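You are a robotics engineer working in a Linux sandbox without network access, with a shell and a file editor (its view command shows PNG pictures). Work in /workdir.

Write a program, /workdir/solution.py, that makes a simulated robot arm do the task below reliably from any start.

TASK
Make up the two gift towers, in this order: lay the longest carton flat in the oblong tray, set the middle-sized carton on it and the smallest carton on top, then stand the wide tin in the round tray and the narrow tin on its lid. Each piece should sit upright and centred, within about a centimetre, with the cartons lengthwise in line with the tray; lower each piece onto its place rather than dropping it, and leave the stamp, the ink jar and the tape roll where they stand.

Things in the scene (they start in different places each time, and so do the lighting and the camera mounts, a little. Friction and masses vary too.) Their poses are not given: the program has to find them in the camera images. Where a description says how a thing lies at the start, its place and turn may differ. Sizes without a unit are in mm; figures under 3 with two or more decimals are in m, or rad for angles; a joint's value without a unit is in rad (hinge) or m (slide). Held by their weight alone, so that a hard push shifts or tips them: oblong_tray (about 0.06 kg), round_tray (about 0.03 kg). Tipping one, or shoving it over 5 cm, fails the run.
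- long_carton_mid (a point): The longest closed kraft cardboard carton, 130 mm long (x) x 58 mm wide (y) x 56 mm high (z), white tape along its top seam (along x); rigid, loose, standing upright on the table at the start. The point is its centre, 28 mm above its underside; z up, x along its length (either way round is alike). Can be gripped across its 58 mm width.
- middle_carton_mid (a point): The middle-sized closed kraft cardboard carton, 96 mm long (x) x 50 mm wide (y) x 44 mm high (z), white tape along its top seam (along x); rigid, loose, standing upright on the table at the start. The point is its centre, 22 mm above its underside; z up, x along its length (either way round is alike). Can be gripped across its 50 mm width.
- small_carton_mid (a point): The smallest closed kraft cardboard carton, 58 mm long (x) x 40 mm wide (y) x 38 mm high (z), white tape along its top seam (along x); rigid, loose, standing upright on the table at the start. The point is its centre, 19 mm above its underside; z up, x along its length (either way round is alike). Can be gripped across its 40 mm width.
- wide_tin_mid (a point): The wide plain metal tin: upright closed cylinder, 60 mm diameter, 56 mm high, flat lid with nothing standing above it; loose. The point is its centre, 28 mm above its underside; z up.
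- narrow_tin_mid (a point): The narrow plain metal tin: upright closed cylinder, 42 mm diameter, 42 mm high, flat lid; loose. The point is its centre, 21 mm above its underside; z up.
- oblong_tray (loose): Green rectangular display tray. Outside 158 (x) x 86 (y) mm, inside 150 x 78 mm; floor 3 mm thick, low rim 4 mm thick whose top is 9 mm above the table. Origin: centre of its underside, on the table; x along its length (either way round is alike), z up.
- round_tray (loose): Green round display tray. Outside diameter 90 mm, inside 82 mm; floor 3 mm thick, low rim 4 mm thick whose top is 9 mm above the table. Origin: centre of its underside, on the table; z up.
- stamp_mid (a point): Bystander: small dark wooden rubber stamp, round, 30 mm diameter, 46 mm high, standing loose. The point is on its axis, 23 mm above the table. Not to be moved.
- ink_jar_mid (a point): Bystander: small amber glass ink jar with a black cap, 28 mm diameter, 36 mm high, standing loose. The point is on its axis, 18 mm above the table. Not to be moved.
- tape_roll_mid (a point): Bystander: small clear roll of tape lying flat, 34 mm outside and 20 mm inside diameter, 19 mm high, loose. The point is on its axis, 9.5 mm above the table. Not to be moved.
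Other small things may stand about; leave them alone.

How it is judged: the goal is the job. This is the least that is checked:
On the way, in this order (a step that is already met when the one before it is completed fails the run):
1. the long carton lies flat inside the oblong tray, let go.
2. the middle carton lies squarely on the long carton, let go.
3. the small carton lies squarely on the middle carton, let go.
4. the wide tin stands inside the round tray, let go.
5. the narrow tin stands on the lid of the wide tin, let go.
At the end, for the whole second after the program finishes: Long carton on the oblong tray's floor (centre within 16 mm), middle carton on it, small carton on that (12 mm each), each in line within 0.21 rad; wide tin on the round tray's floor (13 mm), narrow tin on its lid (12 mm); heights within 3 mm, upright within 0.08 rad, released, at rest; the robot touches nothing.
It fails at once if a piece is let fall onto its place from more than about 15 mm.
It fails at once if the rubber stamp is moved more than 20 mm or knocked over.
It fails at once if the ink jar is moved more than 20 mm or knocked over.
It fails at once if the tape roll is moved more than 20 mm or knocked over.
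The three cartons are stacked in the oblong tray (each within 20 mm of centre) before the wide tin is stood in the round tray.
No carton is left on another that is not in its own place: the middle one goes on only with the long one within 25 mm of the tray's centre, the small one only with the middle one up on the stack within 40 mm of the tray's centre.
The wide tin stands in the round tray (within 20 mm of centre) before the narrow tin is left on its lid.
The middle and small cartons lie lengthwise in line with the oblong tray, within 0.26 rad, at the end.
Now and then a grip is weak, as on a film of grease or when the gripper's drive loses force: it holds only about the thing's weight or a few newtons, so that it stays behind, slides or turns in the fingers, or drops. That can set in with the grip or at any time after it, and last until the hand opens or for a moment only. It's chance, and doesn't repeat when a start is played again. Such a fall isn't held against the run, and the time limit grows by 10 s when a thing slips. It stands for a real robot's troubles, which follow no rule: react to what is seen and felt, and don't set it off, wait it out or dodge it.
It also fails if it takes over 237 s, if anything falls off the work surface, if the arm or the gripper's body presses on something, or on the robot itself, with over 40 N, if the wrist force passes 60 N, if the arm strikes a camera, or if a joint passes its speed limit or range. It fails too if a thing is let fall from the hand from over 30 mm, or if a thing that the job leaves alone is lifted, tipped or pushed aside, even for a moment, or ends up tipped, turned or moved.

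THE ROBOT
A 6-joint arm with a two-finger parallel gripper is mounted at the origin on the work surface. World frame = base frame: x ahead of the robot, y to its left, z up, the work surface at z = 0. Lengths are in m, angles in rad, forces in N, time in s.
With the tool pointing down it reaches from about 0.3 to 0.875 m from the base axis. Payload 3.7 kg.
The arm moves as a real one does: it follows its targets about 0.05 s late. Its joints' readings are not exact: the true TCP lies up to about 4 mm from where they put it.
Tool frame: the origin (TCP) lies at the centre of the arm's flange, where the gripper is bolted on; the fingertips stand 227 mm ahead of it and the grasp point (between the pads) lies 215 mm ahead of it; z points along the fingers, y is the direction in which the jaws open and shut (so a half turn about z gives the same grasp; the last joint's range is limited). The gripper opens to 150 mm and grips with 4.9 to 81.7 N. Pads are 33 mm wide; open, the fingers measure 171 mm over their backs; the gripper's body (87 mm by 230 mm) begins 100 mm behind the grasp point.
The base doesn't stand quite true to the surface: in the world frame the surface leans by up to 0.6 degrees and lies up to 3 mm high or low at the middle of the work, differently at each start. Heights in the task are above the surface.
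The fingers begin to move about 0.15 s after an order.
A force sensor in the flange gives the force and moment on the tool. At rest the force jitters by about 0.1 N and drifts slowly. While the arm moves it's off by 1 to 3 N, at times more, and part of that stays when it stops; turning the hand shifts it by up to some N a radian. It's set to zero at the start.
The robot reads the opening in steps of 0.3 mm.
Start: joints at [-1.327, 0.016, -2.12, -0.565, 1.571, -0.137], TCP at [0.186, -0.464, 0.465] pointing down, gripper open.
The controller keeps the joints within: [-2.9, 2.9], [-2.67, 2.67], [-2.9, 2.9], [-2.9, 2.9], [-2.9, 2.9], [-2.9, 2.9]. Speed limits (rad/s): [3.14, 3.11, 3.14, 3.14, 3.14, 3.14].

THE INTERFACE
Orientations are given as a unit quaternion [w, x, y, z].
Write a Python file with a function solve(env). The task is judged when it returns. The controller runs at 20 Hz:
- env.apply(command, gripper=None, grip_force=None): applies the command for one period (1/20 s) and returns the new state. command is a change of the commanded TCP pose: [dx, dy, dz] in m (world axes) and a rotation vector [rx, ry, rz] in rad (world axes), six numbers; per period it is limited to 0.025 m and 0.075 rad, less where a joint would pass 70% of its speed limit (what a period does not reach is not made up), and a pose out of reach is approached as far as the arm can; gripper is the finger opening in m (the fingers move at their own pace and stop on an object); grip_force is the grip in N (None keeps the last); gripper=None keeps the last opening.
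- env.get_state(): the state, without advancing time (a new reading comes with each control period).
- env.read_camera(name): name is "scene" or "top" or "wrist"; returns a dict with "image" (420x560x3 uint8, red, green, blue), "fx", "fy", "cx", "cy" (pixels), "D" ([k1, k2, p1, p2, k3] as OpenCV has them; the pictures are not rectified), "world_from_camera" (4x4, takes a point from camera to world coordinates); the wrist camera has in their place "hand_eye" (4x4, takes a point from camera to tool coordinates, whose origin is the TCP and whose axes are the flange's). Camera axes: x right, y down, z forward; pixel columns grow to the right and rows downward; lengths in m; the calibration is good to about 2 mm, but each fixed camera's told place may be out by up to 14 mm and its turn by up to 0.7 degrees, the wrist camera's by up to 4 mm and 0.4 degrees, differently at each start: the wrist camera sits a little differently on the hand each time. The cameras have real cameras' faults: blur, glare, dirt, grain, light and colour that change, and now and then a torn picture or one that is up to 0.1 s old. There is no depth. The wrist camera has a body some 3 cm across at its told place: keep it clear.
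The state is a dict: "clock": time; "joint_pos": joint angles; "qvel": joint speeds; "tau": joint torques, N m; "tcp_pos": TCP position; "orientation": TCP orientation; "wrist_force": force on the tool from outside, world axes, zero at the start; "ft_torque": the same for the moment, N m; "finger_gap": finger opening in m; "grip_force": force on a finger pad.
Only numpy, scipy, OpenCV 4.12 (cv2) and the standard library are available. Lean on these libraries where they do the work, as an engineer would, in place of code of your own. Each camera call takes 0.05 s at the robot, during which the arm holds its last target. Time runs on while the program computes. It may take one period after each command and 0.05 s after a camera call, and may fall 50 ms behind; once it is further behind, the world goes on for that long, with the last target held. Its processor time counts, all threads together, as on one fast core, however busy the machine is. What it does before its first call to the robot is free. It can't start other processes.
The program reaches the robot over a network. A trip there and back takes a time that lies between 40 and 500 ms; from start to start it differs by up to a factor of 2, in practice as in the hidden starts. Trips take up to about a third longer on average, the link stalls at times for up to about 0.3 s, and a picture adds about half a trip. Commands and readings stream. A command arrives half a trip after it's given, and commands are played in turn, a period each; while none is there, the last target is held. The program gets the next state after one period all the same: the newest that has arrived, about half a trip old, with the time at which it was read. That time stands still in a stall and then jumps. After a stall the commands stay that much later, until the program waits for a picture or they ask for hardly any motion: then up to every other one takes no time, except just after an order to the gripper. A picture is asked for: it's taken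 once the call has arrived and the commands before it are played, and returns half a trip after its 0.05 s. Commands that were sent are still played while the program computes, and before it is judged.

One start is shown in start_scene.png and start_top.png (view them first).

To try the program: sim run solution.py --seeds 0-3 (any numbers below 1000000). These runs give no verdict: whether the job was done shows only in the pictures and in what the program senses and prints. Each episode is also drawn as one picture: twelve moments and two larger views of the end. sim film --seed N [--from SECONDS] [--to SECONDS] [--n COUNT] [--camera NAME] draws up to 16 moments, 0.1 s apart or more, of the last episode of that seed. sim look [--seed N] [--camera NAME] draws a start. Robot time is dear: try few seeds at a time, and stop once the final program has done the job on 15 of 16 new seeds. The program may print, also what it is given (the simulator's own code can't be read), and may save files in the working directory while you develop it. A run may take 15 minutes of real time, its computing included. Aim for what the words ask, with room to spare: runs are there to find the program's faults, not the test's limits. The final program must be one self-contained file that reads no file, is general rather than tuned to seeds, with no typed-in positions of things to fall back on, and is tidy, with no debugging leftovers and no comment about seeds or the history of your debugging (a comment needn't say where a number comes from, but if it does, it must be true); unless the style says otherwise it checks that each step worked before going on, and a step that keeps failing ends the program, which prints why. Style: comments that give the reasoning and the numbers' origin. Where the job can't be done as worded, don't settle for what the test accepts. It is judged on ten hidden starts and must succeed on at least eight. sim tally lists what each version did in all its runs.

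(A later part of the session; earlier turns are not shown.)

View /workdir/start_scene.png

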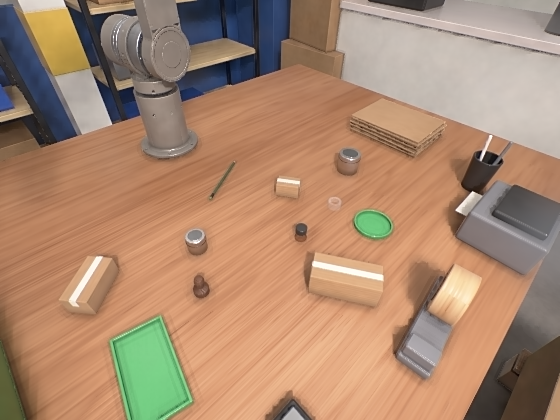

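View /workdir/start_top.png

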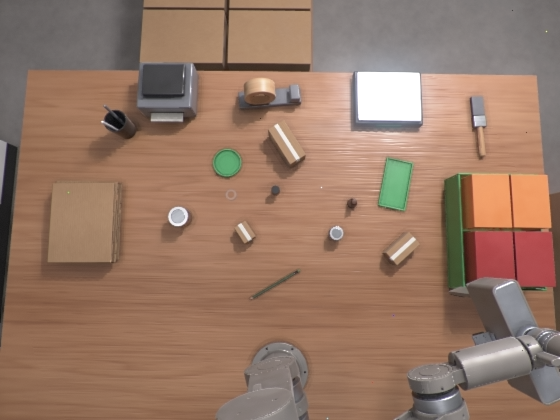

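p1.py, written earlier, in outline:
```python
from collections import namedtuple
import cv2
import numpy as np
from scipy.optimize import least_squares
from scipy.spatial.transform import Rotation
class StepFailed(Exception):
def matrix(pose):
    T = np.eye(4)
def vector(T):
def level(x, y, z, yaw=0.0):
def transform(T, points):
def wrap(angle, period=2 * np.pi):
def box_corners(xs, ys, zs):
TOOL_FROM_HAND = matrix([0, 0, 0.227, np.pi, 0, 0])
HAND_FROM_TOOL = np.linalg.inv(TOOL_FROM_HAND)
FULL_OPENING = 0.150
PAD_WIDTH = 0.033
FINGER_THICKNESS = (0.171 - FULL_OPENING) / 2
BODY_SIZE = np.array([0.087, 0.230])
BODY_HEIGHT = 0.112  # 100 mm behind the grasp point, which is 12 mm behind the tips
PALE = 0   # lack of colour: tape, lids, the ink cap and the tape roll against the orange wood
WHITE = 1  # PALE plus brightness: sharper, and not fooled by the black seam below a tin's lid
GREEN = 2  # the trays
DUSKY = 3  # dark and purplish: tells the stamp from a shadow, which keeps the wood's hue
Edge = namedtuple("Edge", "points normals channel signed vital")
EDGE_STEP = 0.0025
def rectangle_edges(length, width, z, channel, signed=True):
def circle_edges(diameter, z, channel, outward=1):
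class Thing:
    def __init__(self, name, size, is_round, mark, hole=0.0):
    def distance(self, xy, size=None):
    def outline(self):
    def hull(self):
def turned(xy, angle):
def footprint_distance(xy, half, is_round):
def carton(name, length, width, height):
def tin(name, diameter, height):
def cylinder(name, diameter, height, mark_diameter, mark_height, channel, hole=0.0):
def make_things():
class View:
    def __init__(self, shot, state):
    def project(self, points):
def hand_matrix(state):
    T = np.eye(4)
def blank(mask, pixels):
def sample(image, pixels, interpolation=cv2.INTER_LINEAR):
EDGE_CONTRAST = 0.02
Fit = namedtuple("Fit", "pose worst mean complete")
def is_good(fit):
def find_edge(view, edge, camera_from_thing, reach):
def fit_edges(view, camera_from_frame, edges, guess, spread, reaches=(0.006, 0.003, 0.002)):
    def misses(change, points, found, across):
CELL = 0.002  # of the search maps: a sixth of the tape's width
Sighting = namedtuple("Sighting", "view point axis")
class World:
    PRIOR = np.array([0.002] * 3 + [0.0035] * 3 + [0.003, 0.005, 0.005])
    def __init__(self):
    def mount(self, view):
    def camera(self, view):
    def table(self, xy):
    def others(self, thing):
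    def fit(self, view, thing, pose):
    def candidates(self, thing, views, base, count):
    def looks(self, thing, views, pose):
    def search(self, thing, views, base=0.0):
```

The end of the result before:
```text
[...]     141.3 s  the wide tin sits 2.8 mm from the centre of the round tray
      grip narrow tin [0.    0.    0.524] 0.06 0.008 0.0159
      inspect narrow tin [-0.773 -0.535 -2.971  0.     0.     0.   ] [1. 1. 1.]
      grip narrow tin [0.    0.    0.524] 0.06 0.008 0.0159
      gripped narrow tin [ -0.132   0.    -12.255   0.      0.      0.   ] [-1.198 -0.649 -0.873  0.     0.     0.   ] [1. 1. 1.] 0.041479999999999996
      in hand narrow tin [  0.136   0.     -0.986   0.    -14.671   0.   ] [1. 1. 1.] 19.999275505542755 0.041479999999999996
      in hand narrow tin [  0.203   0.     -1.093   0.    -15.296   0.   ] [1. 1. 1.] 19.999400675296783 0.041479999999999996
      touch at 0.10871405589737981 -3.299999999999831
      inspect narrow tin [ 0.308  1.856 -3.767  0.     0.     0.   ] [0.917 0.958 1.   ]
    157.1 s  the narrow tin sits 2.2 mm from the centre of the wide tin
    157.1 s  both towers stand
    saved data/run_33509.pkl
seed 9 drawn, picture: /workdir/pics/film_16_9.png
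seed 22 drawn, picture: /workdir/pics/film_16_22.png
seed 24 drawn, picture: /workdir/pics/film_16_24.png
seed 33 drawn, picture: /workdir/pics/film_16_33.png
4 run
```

```bash
cd /workdir; python3 - <<'E'
import pickle,numpy as np
from p1 import *
sh,st=pickle.load(open('data/run_33509.pkl','rb'))
F=np.array([s['wrist_force'] for s in st]); t=np.array([s['clock'] for s in st]); z=np.array([hand_matrix(s)[2,3] for s in st])
i=F[:,2].argmax()
for k in range(i-40,i+16,2): print(round(t[k],2),round(z[k]*1e3,1),F[k].round(1),round(st[k]['grip_force'],1),round(st[k]['finger_gap'],4))
E
cat > var.py <<'E'
import pickle,sys,glob,os
import p1
from p1 import *
np.set_printoptions(precision=2,suppress=True,linewidth=200)
for fn in sorted(glob.glob('data/run_*.pkl')):
    if not os.path.exists(fn+'k'): continue
    sh,st=pickle.load(open(fn,'rb')); poses,err=pickle.load(open(fn+'k','rb'))[:2]
    w=World(); w.errors=err; w.mount_error=matrix(err[:6]); print(fn)
    for i,(c,s) in enumerate(sh):
        h=vector(hand_matrix(s)); t=[t for t in w.things[5:7] if abs(t.size[1]-s['finger_gap'])<.0009]
        out=''
        if t and (abs(sh[i-1][1]['finger_gap']-s['finger_gap'])>.002 or h[2]>.05):
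            t=t[0]; v=View(c,s); pale=v.channels[0]; blue=v.channels[1]-pale
            for k in (0,.3,.6,1):
                v.channels[1]=pale+k*blue
                f=fit_edges(v,np.linalg.inv(w.mount(v)),t.edges,level(-.001,0,-.0125),np.array([.002,.002,.002,0,0,0]),(.004,.002)); out+=' | %s %.2f %.2f'%(f.pose[:3]*1e3,f.worst,f.mean)
            print(i,t.name,out)
        elif s['finger_gap']>.1 and .21<h[2]<.23 and np.linalg.norm(h[:2]-poses[0][:2])<.05:
            t=w.things[3]; v=View(c,s); pale=v.channels[0]; blue=v.channels[1]-pale; g=poses[0]+[0,0,.103,0,0,0]
            red=np.log(cv2.GaussianBlur(cv2.undistort(c['image'],v.K,c['D'])[...,0].astype(np.float32),(0,0),.7)+12)
            for ch in (pale+blue,blue,1.5*blue,2*blue,2*red):
                v.channels[1]=ch; f=w.fit(v,t,g); out+=' | %s %.2f %.2f'%((f.pose-g)[:3]*1e3,f.worst,f.mean)
            print(i,'small',out)
E
python3 var.py
```

```text
49.89 26.9 [-0.4  0.9 -3.2] 20.0 0.0579
49.98 26.9 [-0.6  0.8 -3.3] 20.0 0.0579
50.08 26.9 [-0.6  0.6 -3.5] 20.0 0.0579
50.18 26.7 [-0.6  0.4 -2.9] 20.0 0.0579
50.27 26.1 [-0.8  0.8 -2.7] 20.0 0.0579
50.38 25.5 [-0.1  0.8 -3. ] 20.0 0.0579
50.48 25.0 [-0.3  0.8 -2.7] 20.0 0.0579
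50.58 24.5 [-0.5  1.  -3. ] 20.0 0.0579
50.63 24.2 [-0.4  1.2 -3. ] 20.0 0.0579
50.7 23.8 [-0.4  1.2 -2.7] 20.0 0.0579
50.88 22.7 [-0.9  1.  -3.6] 20.0 0.0579
50.96 22.2 [-0.1  0.7 -3.5] 20.0 0.0579
51.06 21.6 [-0.1  0.7 -3.4] 20.0 0.0579
51.18 20.9 [-0.3  0.4 -3.2] 20.0 0.0579
51.28 20.2 [-0.2  0.4 -3.5] 20.0 0.0579
51.38 19.9 [-4.7  1.2  7.7] 20.0 0.0579
51.46 19.8 [-6.2  2.1 12.9] 20.0 0.0579
51.52 19.8 [-7.5  2.6 16.2] 20.0 0.0579
51.62 19.7 [-8.2  3.2 18.9] 20.0 0.0579
51.74 19.6 [-10.    4.4  25.9] 20.1 0.0579
51.87 19.4 [-15.    4.5  32.9] 20.1 0.0579
51.97 19.4 [-13.7   4.4  31.7] 20.1 0.0579
52.07 18.0 [-0.6  0.5 -0.1] 0.0 0.0677
52.18 17.2 [-0.1  0.8 -0.7] 0.0 0.075
52.28 16.9 [-0.   0.5 -0.2] 0.0 0.0759
52.38 16.8 [ 0.   0.6 -0.2] 0.0 0.0759
52.48 16.8 [-0.   0.8 -0.4] 0.0 0.0759
52.58 16.7 [-0.1  0.8 -0.5] 0.0 0.0759
data/run_33509.pkl
30 small  | [ 2.53 -5.95  3.02] 0.91 0.47 | [ 1.53 -5.65  0.37] 0.87 0.71 | [ 1.5  -5.65  0.3 ] 0.87 0.71 | [ 1.66 -5.63  0.68] 0.87 0.71 | [-1.19 -0.25 -4.25] 0.00 0.48
31 small  | [-1.2  -6.55 11.08] 0.78 0.65 | [-3.3  -6.78  3.01] 0.78 0.60 | [-3.23 -6.75  3.22] 0.78 0.61 | [ 8.81 -4.5   1.82] 1.00 0.73 | [-3.   -1.42  5.84] 0.00 0.41
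34 small  | [ 1.76 -5.93  0.98] 0.91 0.49 | [ 1.99 -5.69  1.56] 0.87 0.65 | [ 1.63 -5.64  0.6 ] 0.87 0.71 | [ 1.13 -5.62 -0.57] 0.87 0.73 | [-1.71 -0.5  -5.69] 0.13 0.44
35 small  | [-5.13 -1.21  0.12] 0.00 0.41 | [-2.16 -6.67  4.96] 0.78 0.64 | [-3.85 -1.51  2.69] 0.00 0.40 | [-4.79 -1.42 -0.17] 0.00 0.43 | [-2.58 -1.6   5.42] 0.00 0.41
38 wide tin  | [ -1.11  -0.85 -13.44] 1.00 1.00 | [ -1.16  -0.8  -13.59] 1.00 1.00 | [ -1.19  -0.75 -13.71] 1.00 1.00 | [ -1.22  -0.7  -13.82] 1.00 1.00
40 wide tin  | [ -1.23  -0.76 -13.71] 1.00 1.00 | [ -1.29  -0.77 -13.89] 1.00 1.00 | [ -1.33  -0.75 -14.01] 1.00 1.00 | [ -1.37  -0.73 -14.13] 1.00 1.00
43 narrow tin  | [ -1.44  -0.78 -13.35] 1.00 1.00 | [ -1.46  -0.79 -13.41] 1.00 1.00 | [ -1.48  -0.78 -13.46] 1.00 1.00 | [ -1.5   -0.77 -13.52] 1.00 1.00
45 narrow tin  | [ -1.45  -0.81 -13.42] 1.00 1.00 | [ -1.45  -0.8  -13.5 ] 1.00 1.00 | [ -1.45  -0.79 -13.57] 1.00 1.00 | [ -1.43  -0.77 -13.64] 1.00 1.00
data/run_41696.pkl
27 small  | [-0.43 -4.68  1.12] 0.91 0.67 | [-0.37 -4.67  1.29] 0.91 0.65 | [-0.37 -4.67  1.31] 0.91 0.65 | [-0.38 -4.68  1.28] 0.91 0.66 | [ 2.32 -4.99  1.3 ] 0.96 0.68
30 wide tin  | [ -0.43  -1.18 -13.28] 0.40 0.72 | [ -0.44  -1.12 -13.37] 0.40 0.72 | [ -0.45  -1.08 -13.47] 0.46 0.74 | [ -0.39  -1.05 -13.39] 0.50 0.74
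33 wide tin  | [  0.72  -1.2  -13.01] 0.50 0.76 | [  0.72  -1.16 -13.1 ] 0.50 0.76 | [  0.73  -1.13 -13.14] 0.50 0.76 | [  0.75  -1.09 -13.17] 0.50 0.68
35 wide tin  | [  0.76  -1.23 -12.91] 0.50 0.76 | [  0.73  -1.17 -13.04] 0.50 0.76 | [  0.7   -1.12 -13.13] 0.50 0.76 | [  0.67  -1.08 -13.23] 0.50 0.74
38 narrow tin  | [ -0.45  -0.95 -13.46] 0.60 0.90 | [ -0.55  -0.9  -13.64] 0.80 0.95 | [ -0.58  -0.86 -13.7 ] 0.80 0.95 | [ -0.61  -0.8  -13.73] 0.80 0.95
40 narrow tin  | [ -0.56  -1.   -13.71] 1.00 1.00 | [ -0.61  -0.79 -13.76] 1.00 1.00 | [ -0.65  -0.69 -13.8 ] 1.00 1.00 | [ -0.72  -0.53 -13.82] 1.00 1.00
data/run_75674.pkl
29 small  | [ 4.22 -2.51  2.18] 1.00 0.62 | [ 3.72 -2.54 -0.46] 1.00 0.65 | [ 3.8  -2.56  0.09] 1.00 0.69 | [ 3.8  -2.56  0.18] 1.00 0.71 | [ 3.88 -2.4  -0.03] 1.00 0.95
30 small  | [ 3.64 -2.74  0.46] 1.00 0.85 | [ 3.77 -2.67  0.59] 1.00 0.89 | [ 3.77 -2.67  0.59] 1.00 0.89 | [ 3.76 -2.68  0.54] 1.00 0.89 | [ 4.13 -2.52  1.39] 1.00 0.72
33 wide tin  | [ -0.97  -0.18 -12.99] 0.92 0.97 | [ -1.09  -0.01 -13.18] 1.00 1.00 | [ -1.16   0.08 -13.31] 1.00 1.00 | [ -1.19   0.16 -13.39] 1.00 1.00
35 wide tin  | [ -0.88  -0.1  -12.88] 0.92 0.97 | [ -1.01   0.03 -13.19] 1.00 1.00 | [ -1.07   0.14 -13.32] 1.00 1.00 | [ -1.14   0.21 -13.43] 1.00 1.00
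38 narrow tin  | [ -1.39   0.06 -13.04] 0.67 0.92 | [ -1.41   0.26 -13.14] 1.00 1.00 | [ -1.42   0.37 -13.19] 1.00 1.00 | [ -1.44   0.47 -13.22] 1.00 1.00
40 narrow tin  | [ -1.31  -0.02 -12.92] 0.75 0.94 | [ -1.41   0.28 -13.12] 1.00 1.00 | [ -1.46   0.44 -13.21] 1.00 1.00 | [ -1.48   0.53 -13.26] 1.00 1.00
data/run_88850.pkl
24 small  | [ 0.99 -1.22  8.5 ] 0.96 0.67 | [-0.49 -0.18  4.06] 0.91 0.72 | [-0.49 -0.18  4.06] 0.91 0.72 | [-0.49 -0.18  4.06] 0.91 0.72 | [ 3.52 -1.82  6.48] 0.00 0.51
27 wide tin  | [ -0.93  -1.59 -13.77] 1.00 1.00 | [ -0.93  -1.58 -13.77] 1.00 1.00 | [ -0.93  -1.58 -13.76] 1.00 1.00 | [ -0.92  -1.58 -13.75] 1.00 1.00
29 wide tin  | [ -0.91  -1.44 -13.41] 1.00 1.00 | [ -0.93  -1.42 -13.43] 1.00 1.00 | [ -0.93  -1.41 -13.44] 1.00 1.00 | [ -0.95  -1.4  -13.46] 1.00 1.00
32 narrow tin  | [ -1.35  -1.32 -13.27] 1.00 1.00 | [ -1.35  -1.31 -13.27] 1.00 1.00 | [ -1.34  -1.29 -13.27] 1.00 1.00 | [ -1.34  -1.28 -13.27] 1.00 1.00
38 narrow tin  | [ -1.35  -1.28 -13.16] 0.80 0.95 | [ -1.41  -1.34 -13.23] 1.00 1.00 | [ -1.4   -1.33 -13.23] 1.00 1.00 | [ -1.4   -1.33 -13.22] 1.00 1.00
40 narrow tin  | [ -1.44  -1.38 -13.26] 1.00 1.00 | [ -1.47  -1.33 -13.29] 1.00 1.00 | [ -1.5   -1.3  -13.32] 1.00 1.00 | [ -1.52  -1.28 -13.34] 1.00 1.00
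data/run_95915.pkl
24 small  | [ 3.61 -1.89  3.  ] 1.00 0.82 | [ 3.11 -1.9   1.31] 1.00 0.75 | [ 3.31 -1.89  1.4 ] 1.00 0.75 | [ 3.34 -1.89  1.45] 1.00 0.76 | [ 3.53 -1.89  2.11] 1.00 0.83
27 wide tin  | [ -1.8    0.06 -13.52] 0.91 0.98 | [ -1.89   0.09 -13.63] 0.91 0.98 | [ -1.95   0.07 -13.75] 0.91 0.98 | [ -2.     0.08 -13.82] 0.91 0.98
29 wide tin  | [ -1.57  -0.01 -13.08] 0.91 0.98 | [ -1.68   0.03 -13.32] 1.00 1.00 | [ -1.76   0.08 -13.51] 1.00 1.00 | [ -1.81   0.1  -13.65] 1.00 1.00
32 narrow tin  | [ -1.58   0.   -13.1 ] 0.80 0.95 | [ -1.67   0.03 -13.39] 1.00 1.00 | [ -1.7    0.06 -13.52] 1.00 1.00 | [ -1.72   0.08 -13.61] 1.00 1.00
34 narrow tin  | [ -1.51  -0.07 -13.11] 1.00 1.00 | [ -1.61  -0.01 -13.37] 1.00 1.00 | [ -1.64   0.03 -13.5 ] 1.00 1.00 | [ -1.64   0.07 -13.57] 1.00 1.00
data/run_97535.pkl
27 small  | [-1.64 -2.45 -1.46] 0.87 0.63 | [-1.27 -2.58 -0.47] 0.87 0.60 | [-1.29 -2.57 -0.54] 0.87 0.60 | [-1.29 -2.57 -0.54] 0.87 0.60 | [ 5.98 -3.14  3.48] 0.00 0.33
28 small  | [ 4.97 -2.47 -1.86] 1.00 0.75 | [ 5.12 -2.52 -1.56] 1.00 0.73 | [ 5.12 -2.52 -1.41] 1.00 0.73 | [ 5.12 -2.52 -1.41] 1.00 0.73 | [5.7  1.2  1.89] 0.00 0.33
31 wide tin  | [ -0.43  -0.16 -13.45] 0.33 0.70 | [ -0.45  -0.11 -13.49] 0.33 0.70 | [ -0.45  -0.07 -13.51] 0.33 0.66 | [ -0.46  -0.03 -13.55] 0.33 0.66
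35 wide tin  | [  0.49  -0.15 -13.17] 0.33 0.68 | [  0.48  -0.12 -13.18] 0.33 0.68 | [  0.46  -0.09 -13.21] 0.33 0.68 | [  0.45  -0.02 -13.23] 0.33 0.66
39 wide tin  | [  1.17  -0.16 -13.41] 0.44 0.74 | [  1.16  -0.11 -13.46] 0.44 0.72 | [  1.14  -0.08 -13.48] 0.44 0.72 | [  1.12  -0.02 -13.52] 0.44 0.70
42 wide tin  | [  2.18  -0.16 -13.04] 0.56 0.79 | [  2.16  -0.1  -13.03] 0.56 0.79 | [  2.16  -0.13 -13.1 ] 0.56 0.77 | [  2.15  -0.04 -13.08] 0.56 0.75
44 wide tin  | [  2.2   -0.21 -12.88] 0.56 0.79 | [  2.17  -0.16 -12.94] 0.56 0.77 | [  2.16  -0.12 -12.98] 0.56 0.77 | [  2.14  -0.09 -13.03] 0.56 0.77
47 narrow tin  | [  0.03   0.35 -14.07] 1.00 1.00 | [  0.     0.41 -14.05] 1.00 1.00 | [  0.     0.44 -14.02] 1.00 1.00 | [  0.07   0.48 -13.94] 1.00 1.00
49 narrow tin  | [  0.18   0.13 -13.99] 1.00 1.00 | [  0.18   0.18 -14.  ] 1.00 1.00 | [  0.18   0.19 -14.02] 1.00 1.00 | [  0.2    0.21 -14.03] 1.00 1.00
```

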